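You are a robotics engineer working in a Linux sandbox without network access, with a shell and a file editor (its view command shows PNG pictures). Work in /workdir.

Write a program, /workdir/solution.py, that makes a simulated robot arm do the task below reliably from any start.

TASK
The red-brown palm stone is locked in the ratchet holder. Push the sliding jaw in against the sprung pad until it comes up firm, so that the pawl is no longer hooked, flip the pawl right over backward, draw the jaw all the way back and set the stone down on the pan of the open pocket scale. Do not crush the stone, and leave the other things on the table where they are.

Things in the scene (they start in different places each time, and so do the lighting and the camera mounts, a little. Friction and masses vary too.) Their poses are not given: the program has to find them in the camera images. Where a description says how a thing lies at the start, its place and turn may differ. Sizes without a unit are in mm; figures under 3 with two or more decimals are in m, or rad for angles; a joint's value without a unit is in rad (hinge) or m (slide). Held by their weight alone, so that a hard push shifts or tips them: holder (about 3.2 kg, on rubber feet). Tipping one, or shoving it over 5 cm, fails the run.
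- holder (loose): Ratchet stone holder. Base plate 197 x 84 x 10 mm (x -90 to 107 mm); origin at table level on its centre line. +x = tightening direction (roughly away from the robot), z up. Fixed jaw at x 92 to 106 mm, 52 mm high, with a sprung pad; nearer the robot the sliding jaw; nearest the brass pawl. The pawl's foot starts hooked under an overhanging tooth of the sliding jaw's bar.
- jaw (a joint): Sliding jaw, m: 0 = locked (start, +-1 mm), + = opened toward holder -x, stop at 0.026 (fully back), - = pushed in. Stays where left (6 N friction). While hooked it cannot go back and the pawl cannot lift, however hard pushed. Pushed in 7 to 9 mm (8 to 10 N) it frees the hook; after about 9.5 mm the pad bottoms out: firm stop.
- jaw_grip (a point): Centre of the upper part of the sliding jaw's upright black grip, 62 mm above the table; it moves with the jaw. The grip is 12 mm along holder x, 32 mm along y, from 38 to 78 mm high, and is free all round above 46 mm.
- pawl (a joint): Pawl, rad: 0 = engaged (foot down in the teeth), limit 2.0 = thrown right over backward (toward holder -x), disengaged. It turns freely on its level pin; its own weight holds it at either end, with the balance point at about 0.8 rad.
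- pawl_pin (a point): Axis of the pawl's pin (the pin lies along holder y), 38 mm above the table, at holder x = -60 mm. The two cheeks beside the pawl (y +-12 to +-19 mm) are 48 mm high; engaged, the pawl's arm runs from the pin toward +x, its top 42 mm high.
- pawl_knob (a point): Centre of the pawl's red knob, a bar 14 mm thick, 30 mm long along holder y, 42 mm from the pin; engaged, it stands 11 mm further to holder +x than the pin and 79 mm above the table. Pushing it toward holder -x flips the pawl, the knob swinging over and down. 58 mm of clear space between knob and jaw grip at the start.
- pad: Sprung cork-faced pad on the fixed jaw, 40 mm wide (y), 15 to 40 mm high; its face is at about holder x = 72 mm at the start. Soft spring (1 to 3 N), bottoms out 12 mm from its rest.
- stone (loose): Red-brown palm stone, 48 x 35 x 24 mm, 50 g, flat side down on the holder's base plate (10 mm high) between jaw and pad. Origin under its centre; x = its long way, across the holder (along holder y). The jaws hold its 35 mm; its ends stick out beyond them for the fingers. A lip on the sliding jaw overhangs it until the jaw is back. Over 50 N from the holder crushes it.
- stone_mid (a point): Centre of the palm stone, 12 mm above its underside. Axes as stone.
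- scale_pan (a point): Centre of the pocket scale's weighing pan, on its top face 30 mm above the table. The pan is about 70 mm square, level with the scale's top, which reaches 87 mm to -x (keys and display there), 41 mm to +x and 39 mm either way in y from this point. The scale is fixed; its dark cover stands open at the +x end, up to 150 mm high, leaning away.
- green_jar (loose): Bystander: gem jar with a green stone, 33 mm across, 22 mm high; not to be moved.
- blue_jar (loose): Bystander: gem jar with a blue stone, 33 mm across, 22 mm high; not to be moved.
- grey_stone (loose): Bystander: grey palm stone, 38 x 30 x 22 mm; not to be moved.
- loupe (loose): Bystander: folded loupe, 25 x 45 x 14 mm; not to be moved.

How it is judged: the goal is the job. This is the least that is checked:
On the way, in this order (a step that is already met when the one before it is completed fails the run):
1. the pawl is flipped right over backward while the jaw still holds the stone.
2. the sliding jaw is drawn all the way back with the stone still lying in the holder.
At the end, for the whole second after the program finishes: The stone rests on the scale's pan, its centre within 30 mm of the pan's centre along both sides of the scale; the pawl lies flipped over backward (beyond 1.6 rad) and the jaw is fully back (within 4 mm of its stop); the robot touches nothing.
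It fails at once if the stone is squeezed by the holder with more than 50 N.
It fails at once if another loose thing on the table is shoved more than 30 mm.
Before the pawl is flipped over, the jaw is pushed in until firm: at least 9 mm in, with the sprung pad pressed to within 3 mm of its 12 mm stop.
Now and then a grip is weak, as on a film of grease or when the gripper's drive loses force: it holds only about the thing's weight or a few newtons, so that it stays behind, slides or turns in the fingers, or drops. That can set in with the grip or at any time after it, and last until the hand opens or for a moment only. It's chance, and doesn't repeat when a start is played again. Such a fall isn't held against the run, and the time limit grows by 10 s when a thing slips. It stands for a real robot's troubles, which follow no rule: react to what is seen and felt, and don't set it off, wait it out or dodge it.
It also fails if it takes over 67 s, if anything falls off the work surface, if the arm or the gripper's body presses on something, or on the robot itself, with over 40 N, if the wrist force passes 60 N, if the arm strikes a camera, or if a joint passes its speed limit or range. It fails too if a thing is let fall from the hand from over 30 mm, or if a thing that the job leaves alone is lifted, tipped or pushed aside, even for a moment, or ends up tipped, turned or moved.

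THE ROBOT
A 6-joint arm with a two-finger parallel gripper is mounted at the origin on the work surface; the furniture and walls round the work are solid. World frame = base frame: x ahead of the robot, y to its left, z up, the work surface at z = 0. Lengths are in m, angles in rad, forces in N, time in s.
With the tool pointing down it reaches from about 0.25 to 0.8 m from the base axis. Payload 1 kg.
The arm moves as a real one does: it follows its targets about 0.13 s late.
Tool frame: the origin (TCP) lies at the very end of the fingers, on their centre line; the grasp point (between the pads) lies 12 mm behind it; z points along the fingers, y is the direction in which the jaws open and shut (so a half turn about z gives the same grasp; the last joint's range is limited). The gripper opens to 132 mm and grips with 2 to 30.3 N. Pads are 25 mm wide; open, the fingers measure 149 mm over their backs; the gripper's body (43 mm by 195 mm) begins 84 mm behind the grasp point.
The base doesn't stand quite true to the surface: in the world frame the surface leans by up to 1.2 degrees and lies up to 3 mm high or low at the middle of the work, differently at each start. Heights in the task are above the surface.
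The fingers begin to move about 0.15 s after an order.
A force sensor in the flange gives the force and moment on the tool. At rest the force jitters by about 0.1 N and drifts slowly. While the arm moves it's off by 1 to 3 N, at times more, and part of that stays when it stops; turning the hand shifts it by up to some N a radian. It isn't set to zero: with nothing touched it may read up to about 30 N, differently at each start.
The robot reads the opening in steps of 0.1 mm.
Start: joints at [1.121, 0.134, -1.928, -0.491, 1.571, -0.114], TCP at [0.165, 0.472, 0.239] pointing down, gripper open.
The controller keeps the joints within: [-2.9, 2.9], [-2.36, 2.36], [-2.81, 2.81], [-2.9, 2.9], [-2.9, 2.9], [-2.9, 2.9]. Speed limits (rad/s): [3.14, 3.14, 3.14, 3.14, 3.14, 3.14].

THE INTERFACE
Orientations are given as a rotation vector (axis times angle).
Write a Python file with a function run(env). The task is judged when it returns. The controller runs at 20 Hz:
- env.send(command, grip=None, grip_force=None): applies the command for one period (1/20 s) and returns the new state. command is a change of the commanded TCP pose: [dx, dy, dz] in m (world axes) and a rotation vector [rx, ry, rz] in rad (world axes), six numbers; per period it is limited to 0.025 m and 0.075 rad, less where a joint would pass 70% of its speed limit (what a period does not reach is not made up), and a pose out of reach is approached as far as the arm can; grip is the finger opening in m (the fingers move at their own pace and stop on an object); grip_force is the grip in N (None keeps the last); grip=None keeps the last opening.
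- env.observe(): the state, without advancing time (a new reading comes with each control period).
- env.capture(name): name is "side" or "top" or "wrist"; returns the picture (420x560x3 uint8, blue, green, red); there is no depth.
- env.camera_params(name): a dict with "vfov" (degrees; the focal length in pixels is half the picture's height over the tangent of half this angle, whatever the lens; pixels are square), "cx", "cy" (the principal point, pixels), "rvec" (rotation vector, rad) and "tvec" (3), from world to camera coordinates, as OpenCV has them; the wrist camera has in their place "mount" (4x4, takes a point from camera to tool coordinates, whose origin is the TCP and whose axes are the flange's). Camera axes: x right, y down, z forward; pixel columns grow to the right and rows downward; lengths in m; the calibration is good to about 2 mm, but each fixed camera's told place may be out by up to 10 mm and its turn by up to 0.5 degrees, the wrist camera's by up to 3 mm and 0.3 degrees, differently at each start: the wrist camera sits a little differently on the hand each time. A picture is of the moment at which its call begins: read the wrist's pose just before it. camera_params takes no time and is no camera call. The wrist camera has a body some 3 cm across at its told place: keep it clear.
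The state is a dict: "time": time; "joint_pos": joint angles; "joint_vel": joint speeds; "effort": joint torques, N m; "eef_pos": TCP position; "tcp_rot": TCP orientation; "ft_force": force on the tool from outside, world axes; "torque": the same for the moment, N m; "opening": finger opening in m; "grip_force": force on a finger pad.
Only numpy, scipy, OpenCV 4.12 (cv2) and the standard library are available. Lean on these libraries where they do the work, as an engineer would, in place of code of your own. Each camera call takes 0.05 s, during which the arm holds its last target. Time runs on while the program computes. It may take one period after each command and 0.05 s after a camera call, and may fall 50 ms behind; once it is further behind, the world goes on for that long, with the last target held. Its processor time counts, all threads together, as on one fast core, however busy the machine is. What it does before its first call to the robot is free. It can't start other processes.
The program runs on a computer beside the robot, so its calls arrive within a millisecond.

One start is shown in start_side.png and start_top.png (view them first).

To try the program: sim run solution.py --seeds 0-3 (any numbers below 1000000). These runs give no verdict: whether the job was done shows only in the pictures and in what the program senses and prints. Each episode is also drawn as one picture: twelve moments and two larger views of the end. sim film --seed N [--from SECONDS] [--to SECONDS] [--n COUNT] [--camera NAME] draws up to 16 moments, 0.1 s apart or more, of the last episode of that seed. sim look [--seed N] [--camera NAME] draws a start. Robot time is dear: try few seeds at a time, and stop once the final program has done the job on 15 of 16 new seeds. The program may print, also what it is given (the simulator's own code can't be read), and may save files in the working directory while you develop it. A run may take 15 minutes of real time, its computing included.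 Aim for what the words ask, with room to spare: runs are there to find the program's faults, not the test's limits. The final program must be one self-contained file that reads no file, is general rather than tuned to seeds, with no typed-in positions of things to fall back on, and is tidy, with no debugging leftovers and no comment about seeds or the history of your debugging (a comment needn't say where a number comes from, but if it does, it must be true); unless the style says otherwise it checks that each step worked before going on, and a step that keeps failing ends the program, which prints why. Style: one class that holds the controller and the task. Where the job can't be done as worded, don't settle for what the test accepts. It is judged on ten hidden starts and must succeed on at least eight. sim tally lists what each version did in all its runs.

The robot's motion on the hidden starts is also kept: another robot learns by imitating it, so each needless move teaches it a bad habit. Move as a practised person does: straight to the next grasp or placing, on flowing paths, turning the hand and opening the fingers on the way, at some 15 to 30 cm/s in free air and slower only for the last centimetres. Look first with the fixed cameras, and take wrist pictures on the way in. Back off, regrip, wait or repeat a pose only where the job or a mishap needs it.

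View /workdir/start_side.png

View /workdir/start_top.png

```bash
cd /workdir; ls -la; sim --help; nproc; python3 -c "import cv2,scipy,numpy;print(cv2.__version__,scipy.__version__,numpy.__version__)"
```

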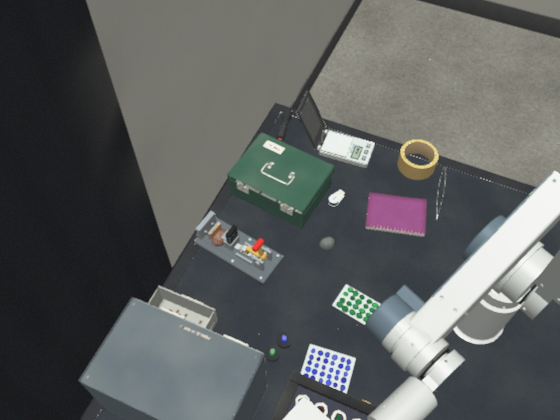

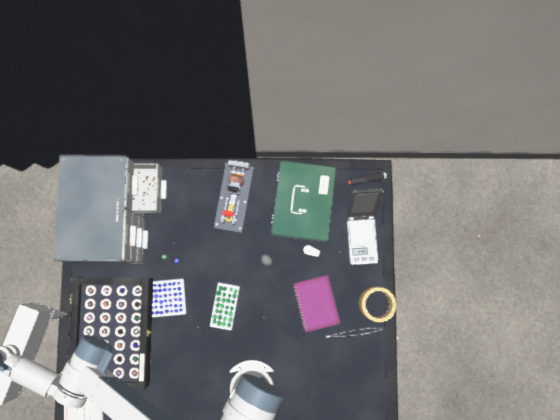

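```text
total 616
drwxr-xr-x  3 agent agent   4096 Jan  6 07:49 .
drwxr-xr-x 23 root  root    4096 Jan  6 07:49 ..
drwxr-xr-x  2 agent agent   4096 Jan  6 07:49 pics
-rw-r--r--  1 agent agent 314781 Jan  1  1970 start_side.png
-rw-r--r--  1 agent agent 302210 Jan  1  1970 start_top.png
usage: sim [-h] {run,look,film,tally} ...

positional arguments:
  {run,look,film,tally}

options:
  -h, --help            show this help message and exit
4
4.12.0 1.16.1 2.3.5
```

```bash
cd /workdir; sim run --help; sim look --help; sim film --help; sim tally; for s in 0 1 2 3 4 5; do sim look --seed $s --camera top; sim look --seed $s --camera side; done; sim look --seed 0 --camera wrist; ls pics
```

```text
usage: sim run [-h] [--seeds SEEDS] [--film] program

positional arguments:
  program

options:
  -h, --help     show this help message and exit
  --seeds SEEDS
  --film
usage: sim look [-h] [--seed SEED] [--camera CAMERA]

options:
  -h, --help       show this help message and exit
  --seed SEED
  --camera CAMERA
usage: sim film [-h] [--seed SEED] [--from START] [--to STOP] [--n N]
                [--camera CAMERA]

options:
  -h, --help       show this help message and exit
  --seed SEED
  --from START
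  --to STOP
  --n N
  --camera CAMERA
no runs yet
picture: /workdir/pics/look_1.png
picture: /workdir/pics/look_2.png
picture: /workdir/pics/look_3.png
picture: /workdir/pics/look_4.png
picture: /workdir/pics/look_5.png
picture: /workdir/pics/look_6.png
picture: /workdir/pics/look_7.png
picture: /workdir/pics/look_8.png
picture: /workdir/pics/look_9.png
picture: /workdir/pics/look_10.png
picture: /workdir/pics/look_11.png
picture: /workdir/pics/look_12.png
picture: /workdir/pics/look_13.png
look_1.png
look_10.png
look_11.png
look_12.png
look_13.png
look_2.png
look_3.png
look_4.png
look_5.png
look_6.png
look_7.png
look_8.png
look_9.png
```

```bash
cd /workdir; python3 -c "
import cv2,numpy as np
im=[cv2.imread(f'pics/look_{i}.png') for i in range(1,14)]
print([i.shape for i in im])
cv2.imwrite('m_top.png',np.vstack([np.hstack(im[0:6:2]),np.hstack(im[6:12:2])]))
cv2.imwrite('m_side.png',np.vstack([np.hstack(im[1:6:2]),np.hstack(im[7:12:2])]))
"
```

View /workdir/m_top.png

View /workdir/m_side.png

View /workdir/pics/look_13.png

```text
[(420, 560, 3), (420, 560, 3), (420, 560, 3), (420, 560, 3), (420, 560, 3), (420, 560, 3), (420, 560, 3), (420, 560, 3), (420, 560, 3), (420, 560, 3), (420, 560, 3), (420, 560, 3), (420, 560, 3)]
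```

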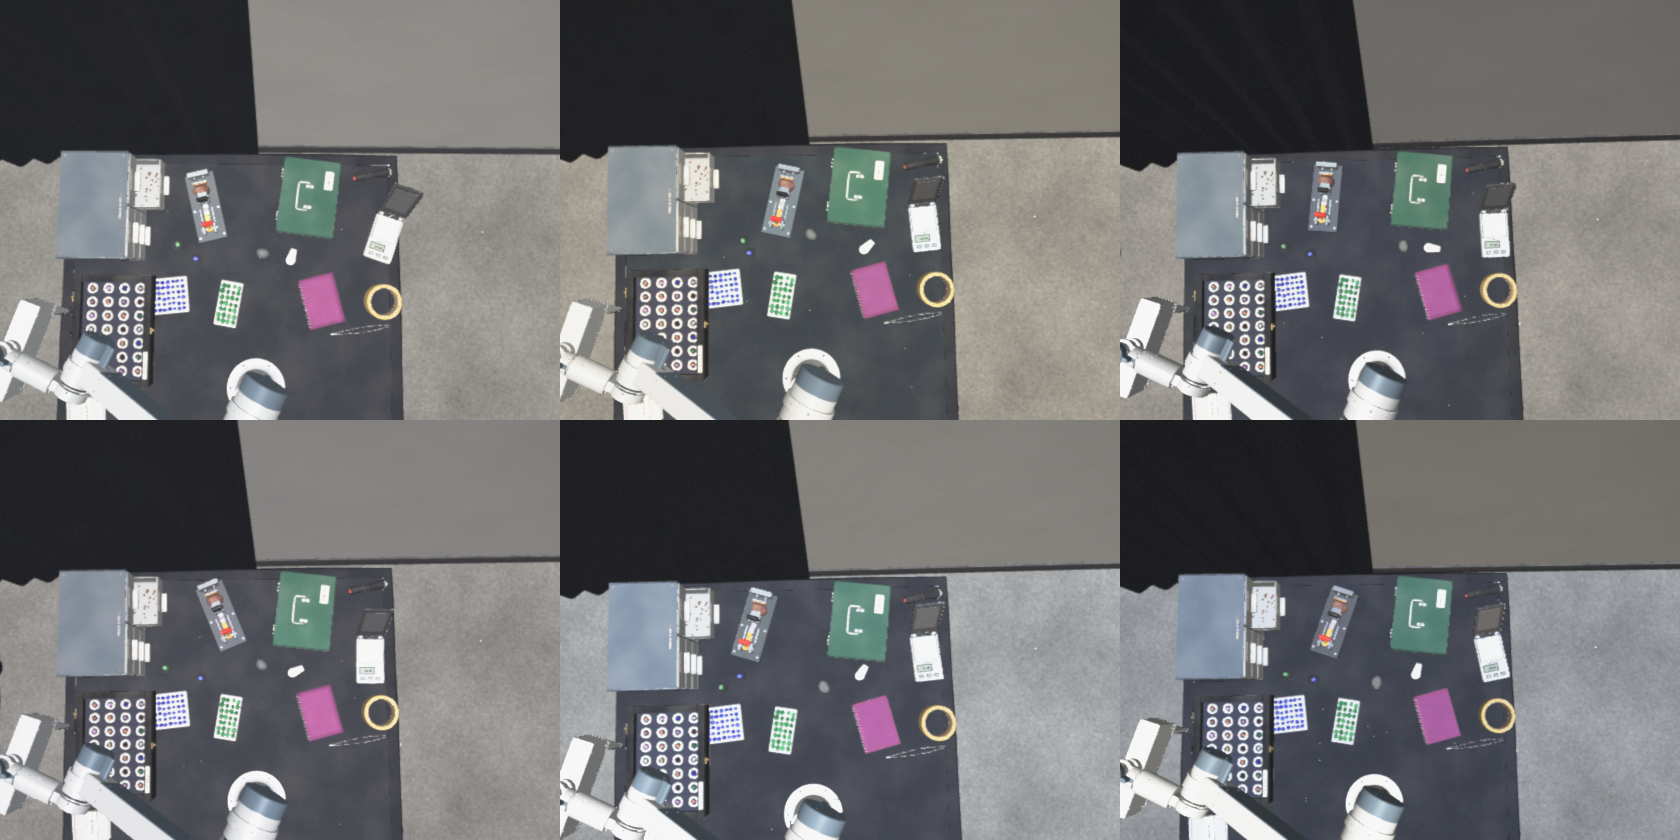

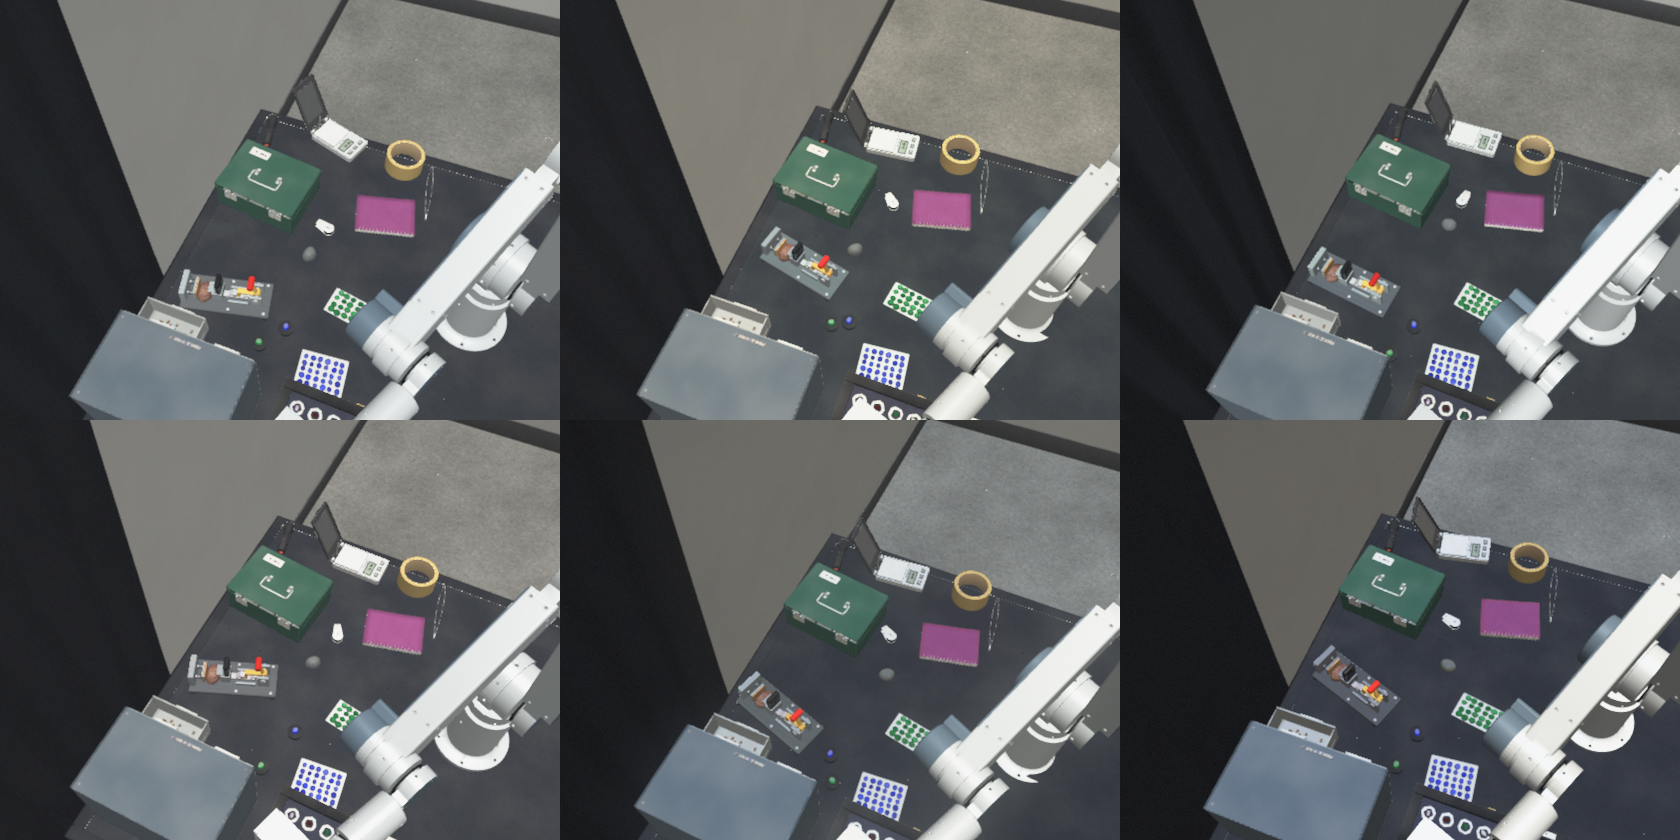

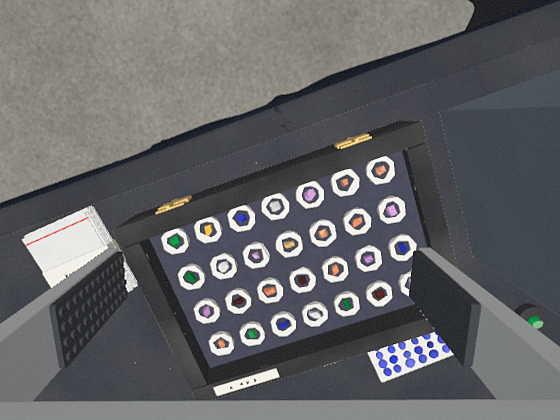

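```bash
cd /workdir; mkdir -p d; cat > probe0.py <<'E'
import numpy as np, cv2, pickle, time
def run(env):
    s=env.observe()
    d={'s':s}
    for n in ('top','side','wrist'):
        d[n]=env.capture(n); d[n+'_p']=env.camera_params(n)
        print(n,d[n+'_p'])
    print(s)
    pickle.dump(d,open('/workdir/d/start_%d.pkl'%int(time.time()*1000),'wb'))
E
sim run probe0.py --seeds 0-1; ls d
```

```text
seed 0: ran (1.45 s)
  peaks (forces smoothed over 0.04 s; joint_speed as a share of its limit): {'wrist_N': 0.03, 'joint_speed': 0.0}
  printed:
    top {'vfov': 46.990370619069374, 'cx': 267.82035166058387, 'cy': 220.3216411136511, 'rvec': array([ 2.1651902 , -2.16661744,  0.09722904]), 'tvec': array([-0.03029923,  0.47000319,  1.34885186])}
    side {'vfov': 39.52851343169209, 'cx': 287.040084710646, 'cy': 210.10824413863108, 'rvec': array([ 0.54227282, -2.85464601,  0.84614583]), 'tvec': array([0.387738  , 0.22036761, 1.26430062])}
    wrist {'vfov': 60.82915544283769, 'cx': 277.2756210762161, 'cy': 211.88133279285046, 'mount': array([[ 7.90514085e-04, -9.70319143e-01, -2.41826666e-01,
             6.74236336e-02],
           [ 9.99999525e-01,  9.05061078e-04, -3.62591857e-04,
             5.04470517e-03],
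           [ 5.70697723e-04, -2.41826265e-01,  9.70319397e-01,
            -1.54498445e-01],
           [ 0.00000000e+00,  0.00000000e+00,  0.00000000e+00,
             1.00000000e+00]])}
    {'time': 0.0, 'joint_pos': array([ 1.12119946,  0.13448453, -1.929317  , -0.49062349,  1.57080124,
           -0.11380577]), 'joint_vel': array([ 0.00156929, -0.000959  , -0.0029848 , -0.00110733, -0.00254186,
            0.0001791 ]), 'effort': array([-2.61457012e-02, -1.24399886e+01,  9.51503311e+00, -1.93655411e+00,
           -3.89688811e-03,  3.27552392e-03]), 'eef_pos': array([0.16451771, 0.47153293, 0.23759186]), 'tcp_rot': array([ 2.56049011,  1.8183205 , -0.00327907]), 'ft_force': array([  6.60096011,  12.56668486, -21.04151856]), 'torque': array([ 0.31151355, -0.39402582, -0.13663587]), 'grip_force': 0.0, 'opening': 0.13183999999999998}
seed 1: ran (1.45 s)
  peaks (forces smoothed over 0.04 s; joint_speed as a share of its limit): {'wrist_N': 0.03, 'joint_speed': 0.0}
  printed:
    top {'vfov': 46.990370619069374, 'cx': 267.82035166058387, 'cy': 220.3216411136511, 'rvec': array([ 2.17282974, -2.21440116,  0.069563  ]), 'tvec': array([-0.03469756,  0.43237412,  1.35644748])}
    side {'vfov': 39.52851343169209, 'cx': 287.040084710646, 'cy': 210.10824413863108, 'rvec': array([ 0.51836559, -2.8862018 ,  0.85941666]), 'tvec': array([0.38820582, 0.21977765, 1.29456688])}
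    wrist {'vfov': 60.82915544283769, 'cx': 277.2756210762161, 'cy': 211.88133279285046, 'mount': array([[ 7.90514085e-04, -9.70319143e-01, -2.41826666e-01,
             6.74239975e-02],
           [ 9.99999525e-01,  9.05061078e-04, -3.62591857e-04,
             5.04112885e-03],
           [ 5.70697723e-04, -2.41826265e-01,  9.70319397e-01,
            -1.54498799e-01],
           [ 0.00000000e+00,  0.00000000e+00,  0.00000000e+00,
             1.00000000e+00]])}
    {'time': 0.0, 'joint_pos': array([ 1.12121221,  0.13446763, -1.92832165, -0.49062912,  1.57080526,
           -0.1137989 ]), 'joint_vel': array([-0.00055815,  0.00036899,  0.00175052, -0.00014319,  0.0028425 ,
            0.00254471]), 'effort': array([-2.09639599e-01, -1.67374805e+01,  1.26998112e+01, -1.94717074e+00,
           -1.58252659e-03,  7.60321290e-03]), 'eef_pos': array([0.16467269, 0.47187067, 0.23804675]), 'tcp_rot': array([ 2.56088914e+00,  1.81861518e+00, -1.88260358e-03]), 'ft_force': array([  1.83813487, -12.06600276,  -5.4281555 ]), 'torque': array([-0.12621083,  0.049821  , -0.13961355]), 'grip_force': 0.0, 'opening': 0.13183999999999998}
2 run
start_1799221979151.pkl
start_1799221979601.pkl
```

```bash
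cd /workdir; cat > lay.py <<'E'
import numpy as np, cv2, pickle, glob
from scipy.spatial.transform import Rotation as Rot
d=pickle.load(open(sorted(glob.glob('d/start_*'))[0],'rb'))
def cam(p):
    f=210/np.tan(np.radians(p['vfov']/2)); K=np.array([[f,0,p['cx']],[0,f,p['cy']],[0,0,1]])
    R=Rot.from_rotvec(p['rvec']).as_matrix(); return K,R,np.array(p['tvec'])
for n in('top','side'):
    K,R,t=cam(d[n+'_p']); print(n,-R.T@t,R[2])
def tri(a,b):
    P=[cam(d[n+'_p']) for n in('top','side')]
    P=[K@np.c_[R,t] for K,R,t in P]
    X=cv2.triangulatePoints(P[0],P[1],np.array(a,float),np.array(b,float)).ravel(); return (X[:3]/X[3]).round(3)
cv2.imwrite('a.png',cv2.resize(d['top'][130:420,40:440],None,fx=4,fy=4,interpolation=cv2.INTER_CUBIC))
cv2.imwrite('b.png',cv2.resize(d['side'][60:420,60:460],None,fx=4,fy=4,interpolation=cv2.INTER_CUBIC))
E
python3 lay.py
```

View /workdir/a.png

View /workdir/b.png

```text
top [ 0.33394625 -0.04371718  1.38844917] [ 0.09914774  0.00955368 -0.99502686]
side [0.16417407 0.60976641 1.18262019] [ 0.20828883 -0.50510121 -0.83754912]
```

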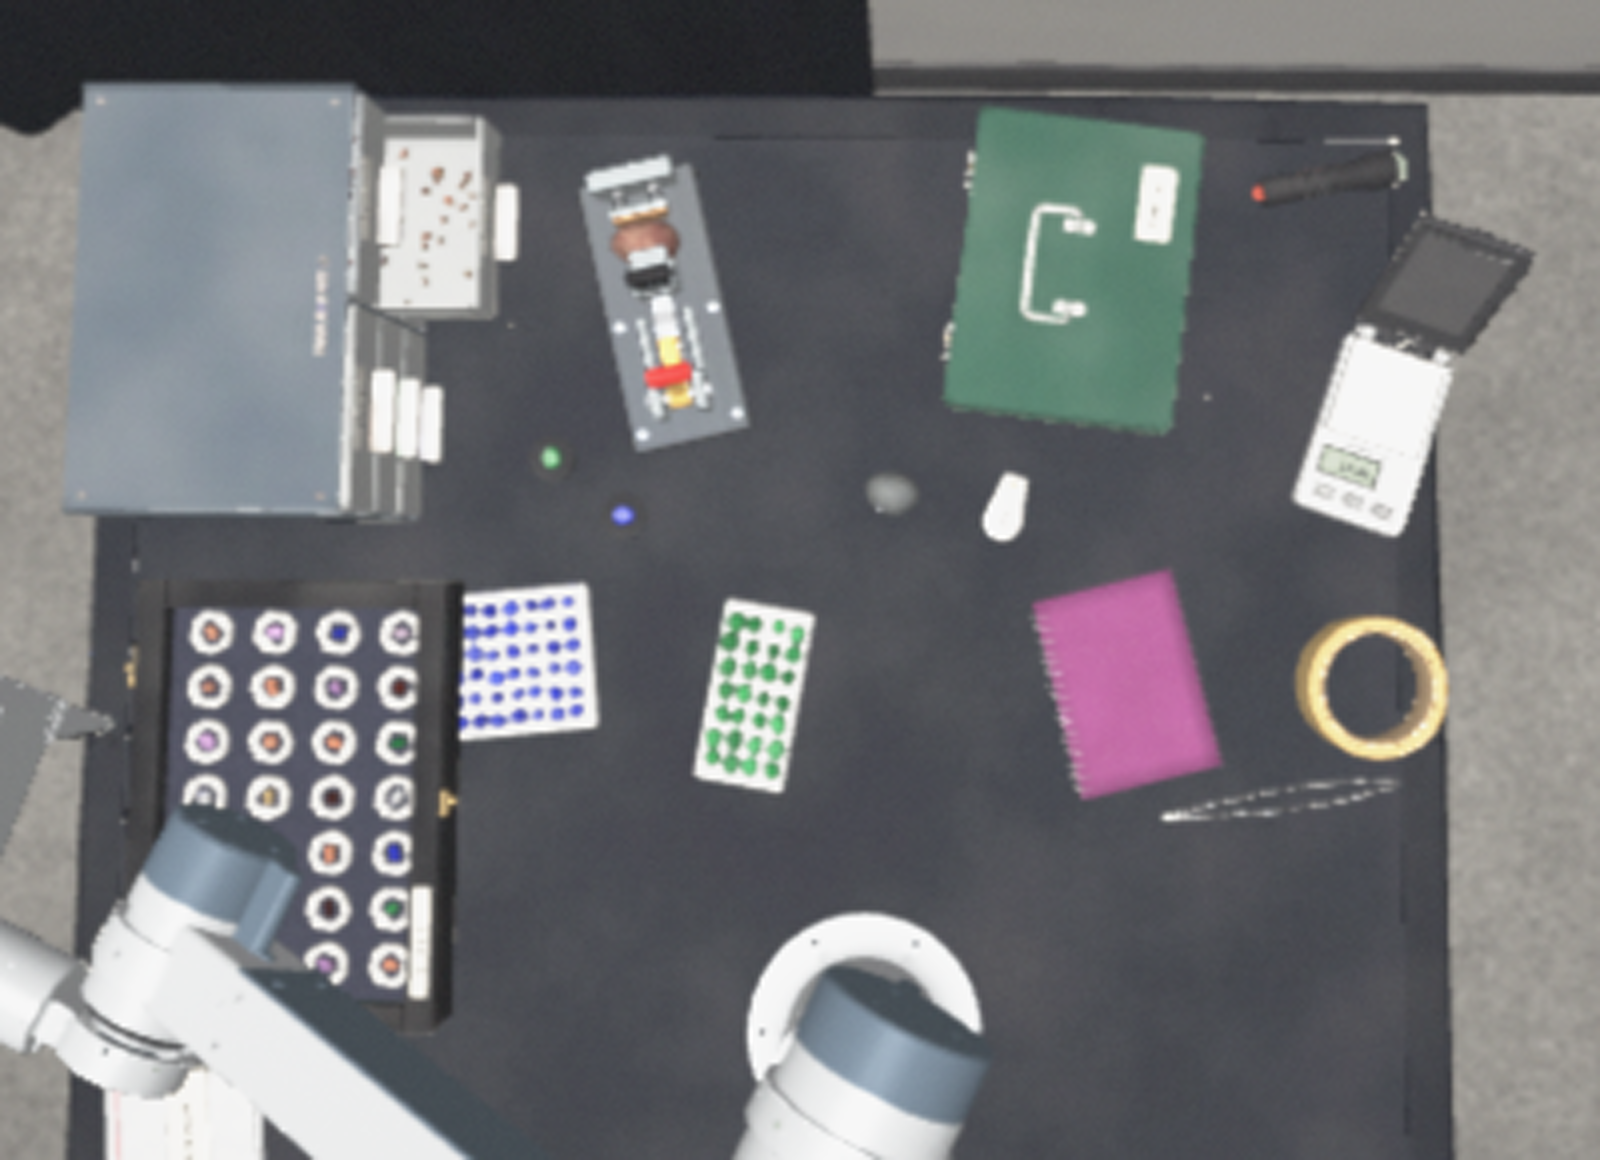

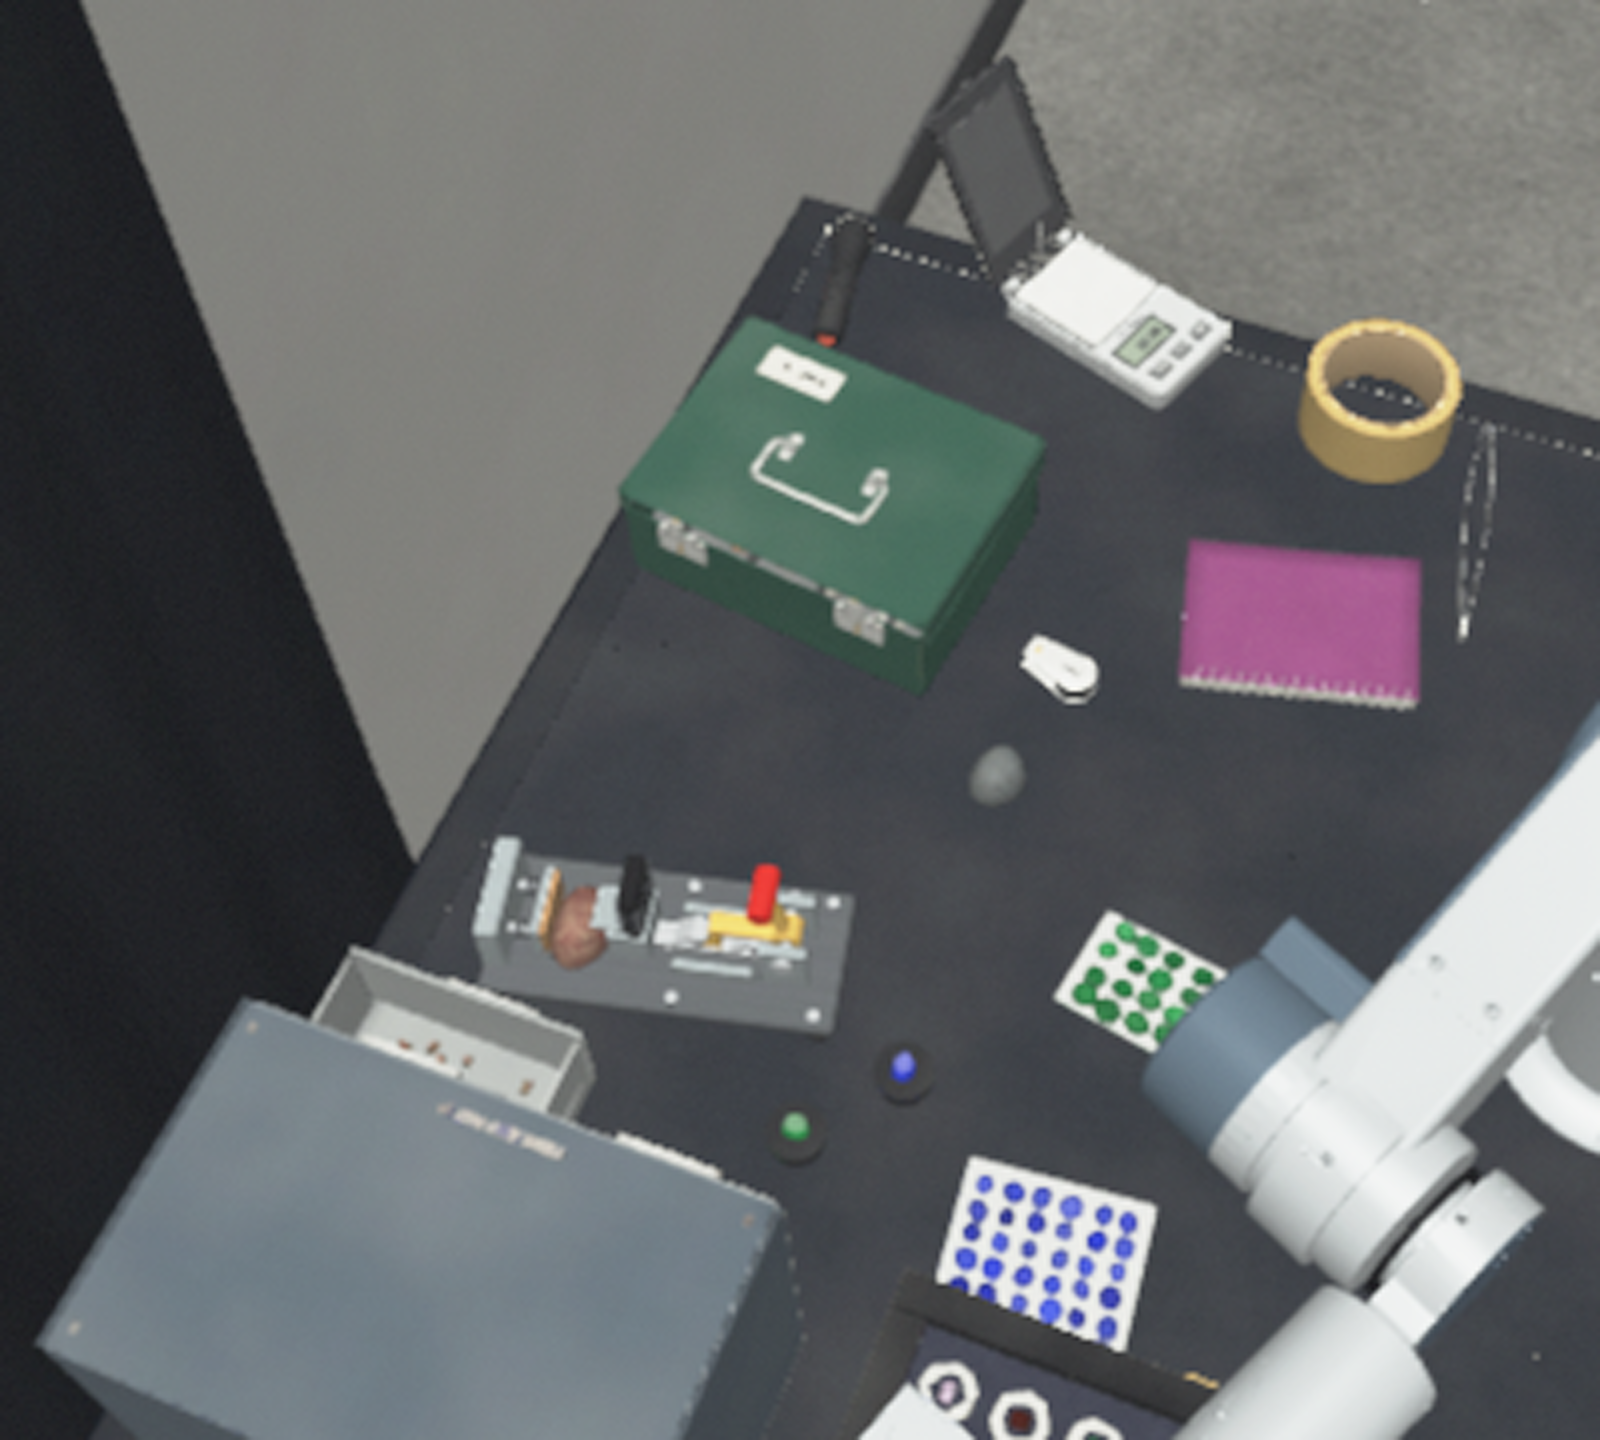

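```bash
cd /workdir; cat >> lay.py <<'E'
def T(a,b): return tri((a[0]/4+40-.375,a[1]/4+130-.375),(b[0]/4+60-.375,b[1]/4+60-.375))
for n,a,b in [('cab far right',(355,88),(245,1000)),('cab near right',(342,514),(783,1210)),('cab far left',(85,85),(40,1342)),
 ('drawer far',(487,117),(355,948)),('drawer near',(480,316),(585,1035)),('box far left',(982,108),(620,490)),('box near left',(945,403),(930,622)),('box near right',(1170,433),(1045,440)),('box far r',(1203,133),(750,317)),
 ('knob',(668,376),(764,893)),('stone',(645,240),(578,928)),('screw',(642,435),(813,1015)),('screw',(738,413),(833,902)),('screw',(619,328),(671,997)),('screw',(713,307),(695,886)),
 ('pan',(1392,395),(1090,292)),('cover',(1533,253),(1008,60)),('cover',(1425,213),(930,125)),('table corner',(1425,103),(805,198)),('torch',(1259,193),(826,341)),('case',(462,582),(905,1272))]:
    print(n,T(a,b))
E
python3 lay.py
```

```text
top [ 0.33394625 -0.04371718  1.38844917] [ 0.09914774  0.00955368 -0.99502686]
side [0.16417407 0.60976641 1.18262019] [ 0.20828883 -0.50510121 -0.83754912]
cab far right [0.624 0.322 0.18 ]
cab near right [0.353 0.322 0.181]
cab far left [0.623 0.491 0.187]
drawer far [0.622 0.255 0.103]
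drawer near [0.489 0.256 0.109]
box far left [ 0.64  -0.082  0.053]
box near left [ 0.431 -0.055  0.065]
box near right [ 0.415 -0.21   0.052]
box far r [ 0.624 -0.237  0.047]
knob [0.45  0.136 0.066]
stone [ 0.556  0.163 -0.005]
screw [ 0.414  0.163 -0.004]
screw [ 0.431  0.095 -0.009]
screw [ 0.491  0.181 -0.006]
screw [ 0.508  0.114 -0.01 ]
pan [ 0.443 -0.378 -0.006]
cover [ 0.529 -0.446  0.112]
cover [ 0.556 -0.375  0.11 ]
table corner [ 0.667 -0.417 -0.041]
torch [ 0.595 -0.287 -0.021]
case [0.31  0.284 0.027]
```

```bash
cd /workdir; cat > probe1.py <<'E'
import numpy as np, cv2, pickle, time
from scipy.spatial.transform import Rotation as Rot, Slerp
def down(yaw,roll=0,pitch=0):
    return Rot.from_euler('z',yaw)*Rot.from_euler('x',roll)*Rot.from_euler('y',pitch)*Rot.from_euler('x',np.pi)
def run(env):
    s=env.observe(); st={'p':s['eef_pos'].copy(),'R':Rot.from_rotvec(s['tcp_rot'])}
    log=[];shots=[]
    def mv(p,R,T,grip=None):
        p=np.array(p); p0=st['p'].copy(); R0=st['R']; w=(R*R0.inv()).as_rotvec(); n=int(T*20)
        for i in range(1,n+1):
            u=i/n;u=u**3*(10-15*u+6*u*u)
            q=p0+(p-p0)*u; Q=Rot.from_rotvec(w*u)*R0
            s=env.send(np.r_[q-st['p'],(Q*st['R'].inv()).as_rotvec()],grip=grip); st['p']=q;st['R']=Q
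            log.append((s,q,Q.as_rotvec()))
    def shot(k=6):
        for i in range(k):
            s=env.send(np.zeros(6)); log.append((s,st['p'],st['R'].as_rotvec()))
        s=env.observe(); shots.append((s,env.capture('wrist'),env.camera_params('wrist')))
        print(len(shots)-1,(s['eef_pos']-st['p']).round(4),(Rot.from_rotvec(s['tcp_rot'])*st['R'].inv()).as_rotvec().round(4),s['joint_pos'].round(2),s['ft_force'].round(1))
    y=0.25; H=np.array([0.50,0.147,0]); ex=np.array([np.cos(y),np.sin(y),0]); ey=np.array([-np.sin(y),np.cos(y),0]); ez=np.array([0,0,1.])
    mv([0.36,0.15,0.26],down(y),2.0); shot()
    mv(H-0.03*ex+0.2*ez,down(y),1.2); shot()
    mv(H-0.03*ex+0.12*ez,down(y),1.0); shot()
    mv(H+0.03*ex+0.12*ez,down(y),1.0); shot()
    mv(H-0.02*ex-0.05*ey+0.115*ez,down(y,roll=0.7),1.6); shot()
    mv(H-0.02*ex-0.06*ey+0.09*ez,down(y,roll=1.0),1.0); shot()
    mv(H+0.04*ex-0.06*ey+0.10*ez,down(y,roll=0.9),1.0); shot()
    mv(H-0.04*ex+0.14*ez,down(y),1.6,grip=0); shot()
    mv([0.43,-0.2,0.2],down(-0.3),1.8,grip=0.048); shot()
    mv([0.42,-0.36,0.13],down(-0.3),1.2); shot()
    pickle.dump((shots,log),open('/workdir/d/survey.pkl','wb'))
E
sim run probe1.py --seeds 0; python3 -c "
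import pickle,cv2,numpy as np
s,l=pickle.load(open('d/survey.pkl','rb'))
im=[x[1] for x in s]; im+=[im[0]*0]*2
cv2.imwrite('a.png',np.vstack([np.hstack(im[i:i+3]) for i in (0,3,6,9)]))"
```

View /workdir/a.png

```text
seed 0: stopped at 9.47 s: the arm or the gripper's body pressed on something with over 40 N (gripper body/arm wrist3 on cash_box_c0) (9.47 s)
  peaks (forces smoothed over 0.04 s; joint_speed as a share of its limit): {'wrist_N': 41.87, 'joint_speed': 0.28}
  printed:
    0 [-0.0001  0.0008  0.0009] [ 0.0007 -0.0026  0.0008] [ 0.25 -0.21 -2.18 -0.4   1.57  0.  ] [ 10.6   9.5 -21.6]
    1 [0.0001 0.0005 0.001 ] [ 0.0004 -0.0024 -0.0002] [ 0.17  0.17 -2.02 -0.62  1.57 -0.08] [ 10.8   8.8 -21.4]
    2 [0.0007 0.0006 0.0014] [ 0.0004 -0.0036 -0.    ] [ 0.17  0.34 -2.11 -0.89  1.57 -0.08] [ 10.7   8.8 -21.4]
    3 [0.0001 0.0003 0.0008] [ 0.0002 -0.0022 -0.0001] [ 0.18  0.46 -1.91 -0.81  1.57 -0.07] [ 11.1   8.7 -21.1]
    4 [0.0001 0.001  0.001 ] [ 0.0001 -0.0019 -0.0008] [-0.18  0.44 -1.96 -0.5   2.2  -0.54] [ 11.3   9.3 -20.1]
seed 0 drawn, picture: /workdir/pics/film_3_0.png
1 run
Traceback (most recent call last):
  File "<string>", line 3, in <module>
    s,l=pickle.load(open('d/survey.pkl','rb'))
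                    ~~~~^^^^^^^^^^^^^^^^^^^^^
FileNotFoundError: [Errno 2] No such file or directory: 'd/survey.pkl'
```

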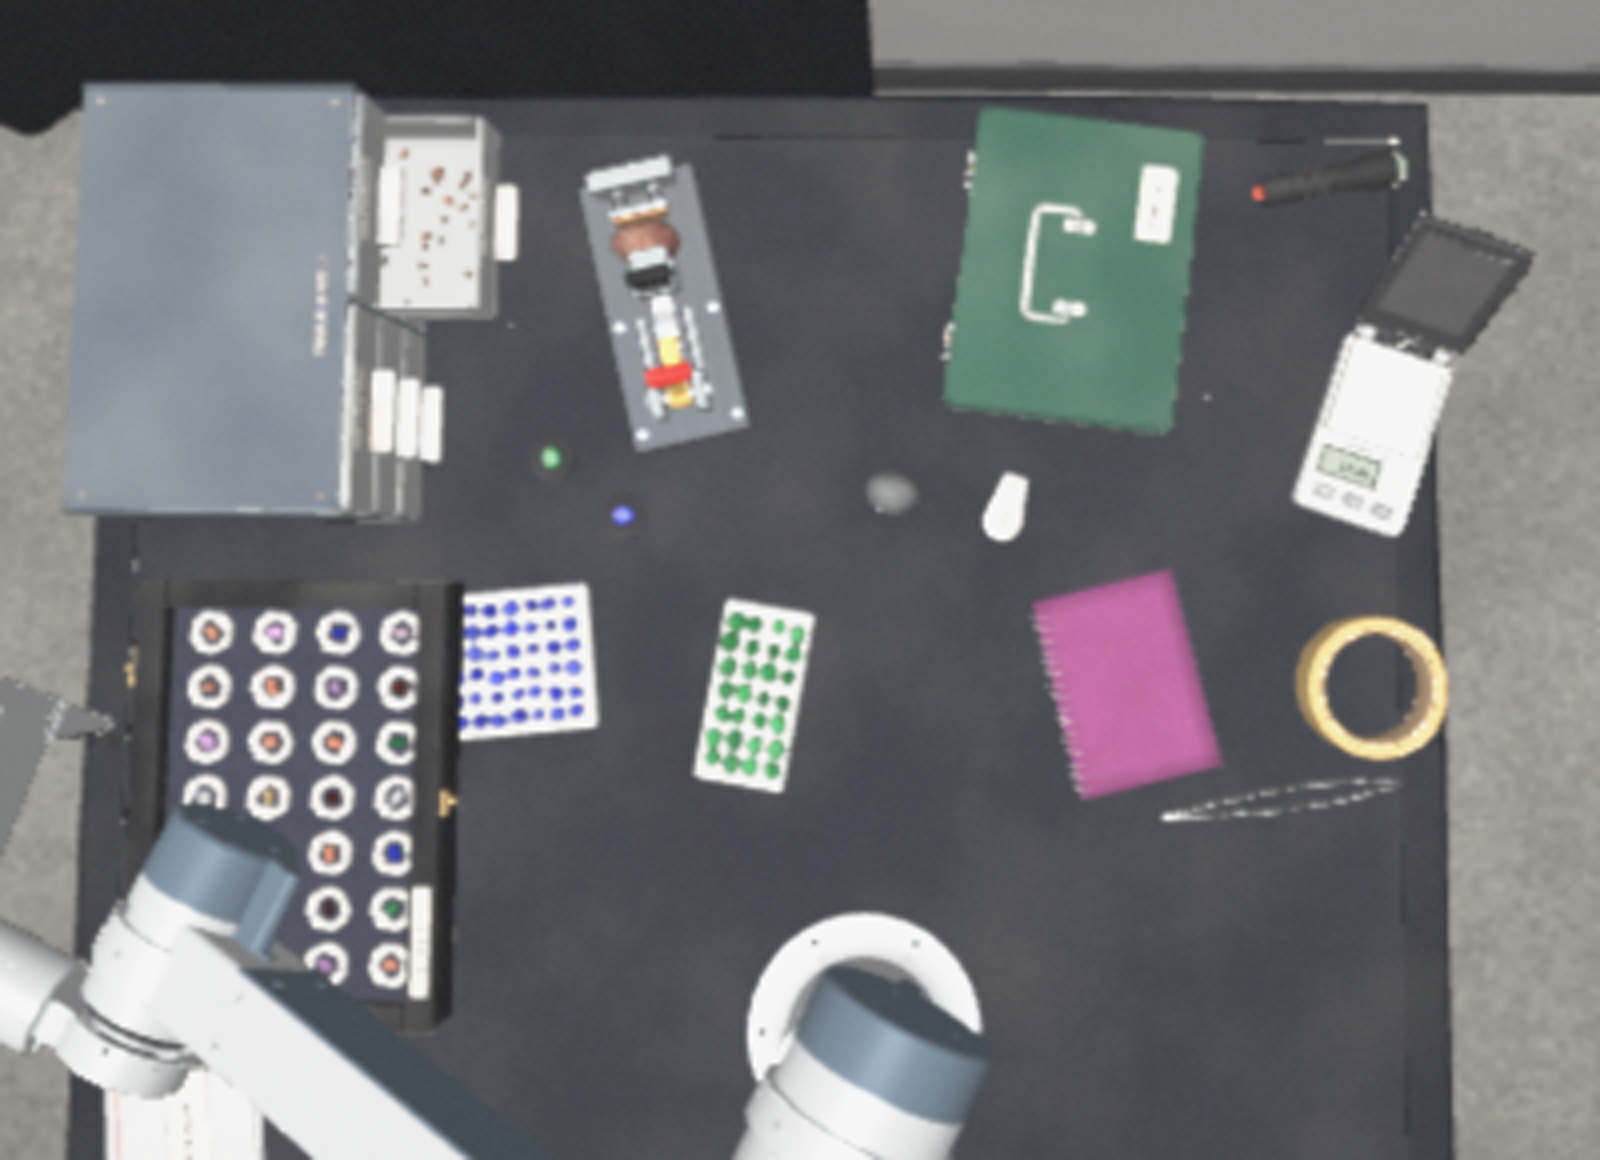

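```bash
cd /workdir; python3 - <<'E'
s=open('probe1.py').read()
s=s.replace("""    mv(H-0.02*ex-0.06*ey+0.09*ez,down(y,roll=1.0),1.0); shot()
    mv(H+0.04*ex-0.06*ey+0.10*ez,down(y,roll=0.9),1.0); shot()
""","""    mv(H-0.08*ex-0.06*ey+0.125*ez,down(y,roll=0.7),1.0); shot()
    mv(H+0.04*ex-0.06*ey+0.13*ez,down(y,roll=0.7),1.0); shot()
""")
s=s.replace("        print(len(shots)-1","        pickle.dump((shots,log),open('/workdir/d/survey.pkl','wb'))\n        print(len(shots)-1")
s=s.replace("[0.42,-0.36,0.13]","[0.42,-0.36,0.15]")
open('probe1.py','w').write(s)
E
sim run probe1.py --seeds 0; python3 -c "
import pickle,cv2,numpy as np
s,l=pickle.load(open('d/survey.pkl','rb'))
im=[x[1] for x in s]; im+=[im[0]*0]*8
cv2.imwrite('a.png',np.vstack([np.hstack(im[i:i+3]) for i in (0,3,6,9)]))"
```

View /workdir/a.png

```text
seed 0: ran (18.2 s)
  peaks (forces smoothed over 0.04 s; joint_speed as a share of its limit): {'wrist_N': 0.76, 'joint_speed': 0.28}
  printed:
    0 [-0.0001  0.0008  0.0009] [ 0.0007 -0.0026  0.0008] [ 0.25 -0.21 -2.18 -0.4   1.57  0.  ] [ 10.6   9.5 -21.6]
    1 [0.0001 0.0005 0.001 ] [ 0.0004 -0.0024 -0.0002] [ 0.17  0.17 -2.02 -0.62  1.57 -0.08] [ 10.8   8.8 -21.4]
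    2 [0.0007 0.0006 0.0014] [ 0.0004 -0.0036 -0.    ] [ 0.17  0.34 -2.11 -0.89  1.57 -0.08] [ 10.7   8.8 -21.4]
    3 [0.0001 0.0003 0.0008] [ 0.0002 -0.0022 -0.0001] [ 0.18  0.46 -1.91 -0.81  1.57 -0.07] [ 11.1   8.7 -21.1]
    4 [0.0001 0.001  0.001 ] [ 0.0001 -0.0019 -0.0008] [-0.18  0.44 -1.96 -0.5   2.2  -0.54] [ 11.3   9.3 -20.1]
    5 [0.0004 0.0005 0.0009] [ 0.0002 -0.002  -0.0015] [-0.26  0.3  -2.11 -0.46  2.17 -0.63] [ 11.5   8.8 -20. ]
    6 [-0.0001 -0.      0.0012] [-0.0001 -0.002  -0.0023] [-0.16  0.54 -1.74 -0.39  2.2  -0.51] [ 10.9   9.  -20.8]
    7 [0.0004 0.0004 0.0008] [ 0.0004 -0.0022 -0.0005] [ 0.17  0.27 -2.13 -0.83  1.57 -0.08] [ 11.8   8.6 -21.1]
    8 [0.0002 0.0011 0.0009] [-0.0013 -0.002   0.001 ] [-0.55  0.13 -2.07 -0.63  1.57 -0.25] [ 11.5   5.4 -21.1]
    9 [0.0002 0.0007 0.0011] [-0.0011 -0.0022  0.0002] [-0.81  0.41 -1.88 -0.72  1.57 -0.51] [ 11.3   6.1 -21.2]
seed 0 drawn, picture: /workdir/pics/film_4_0.png
1 run
```

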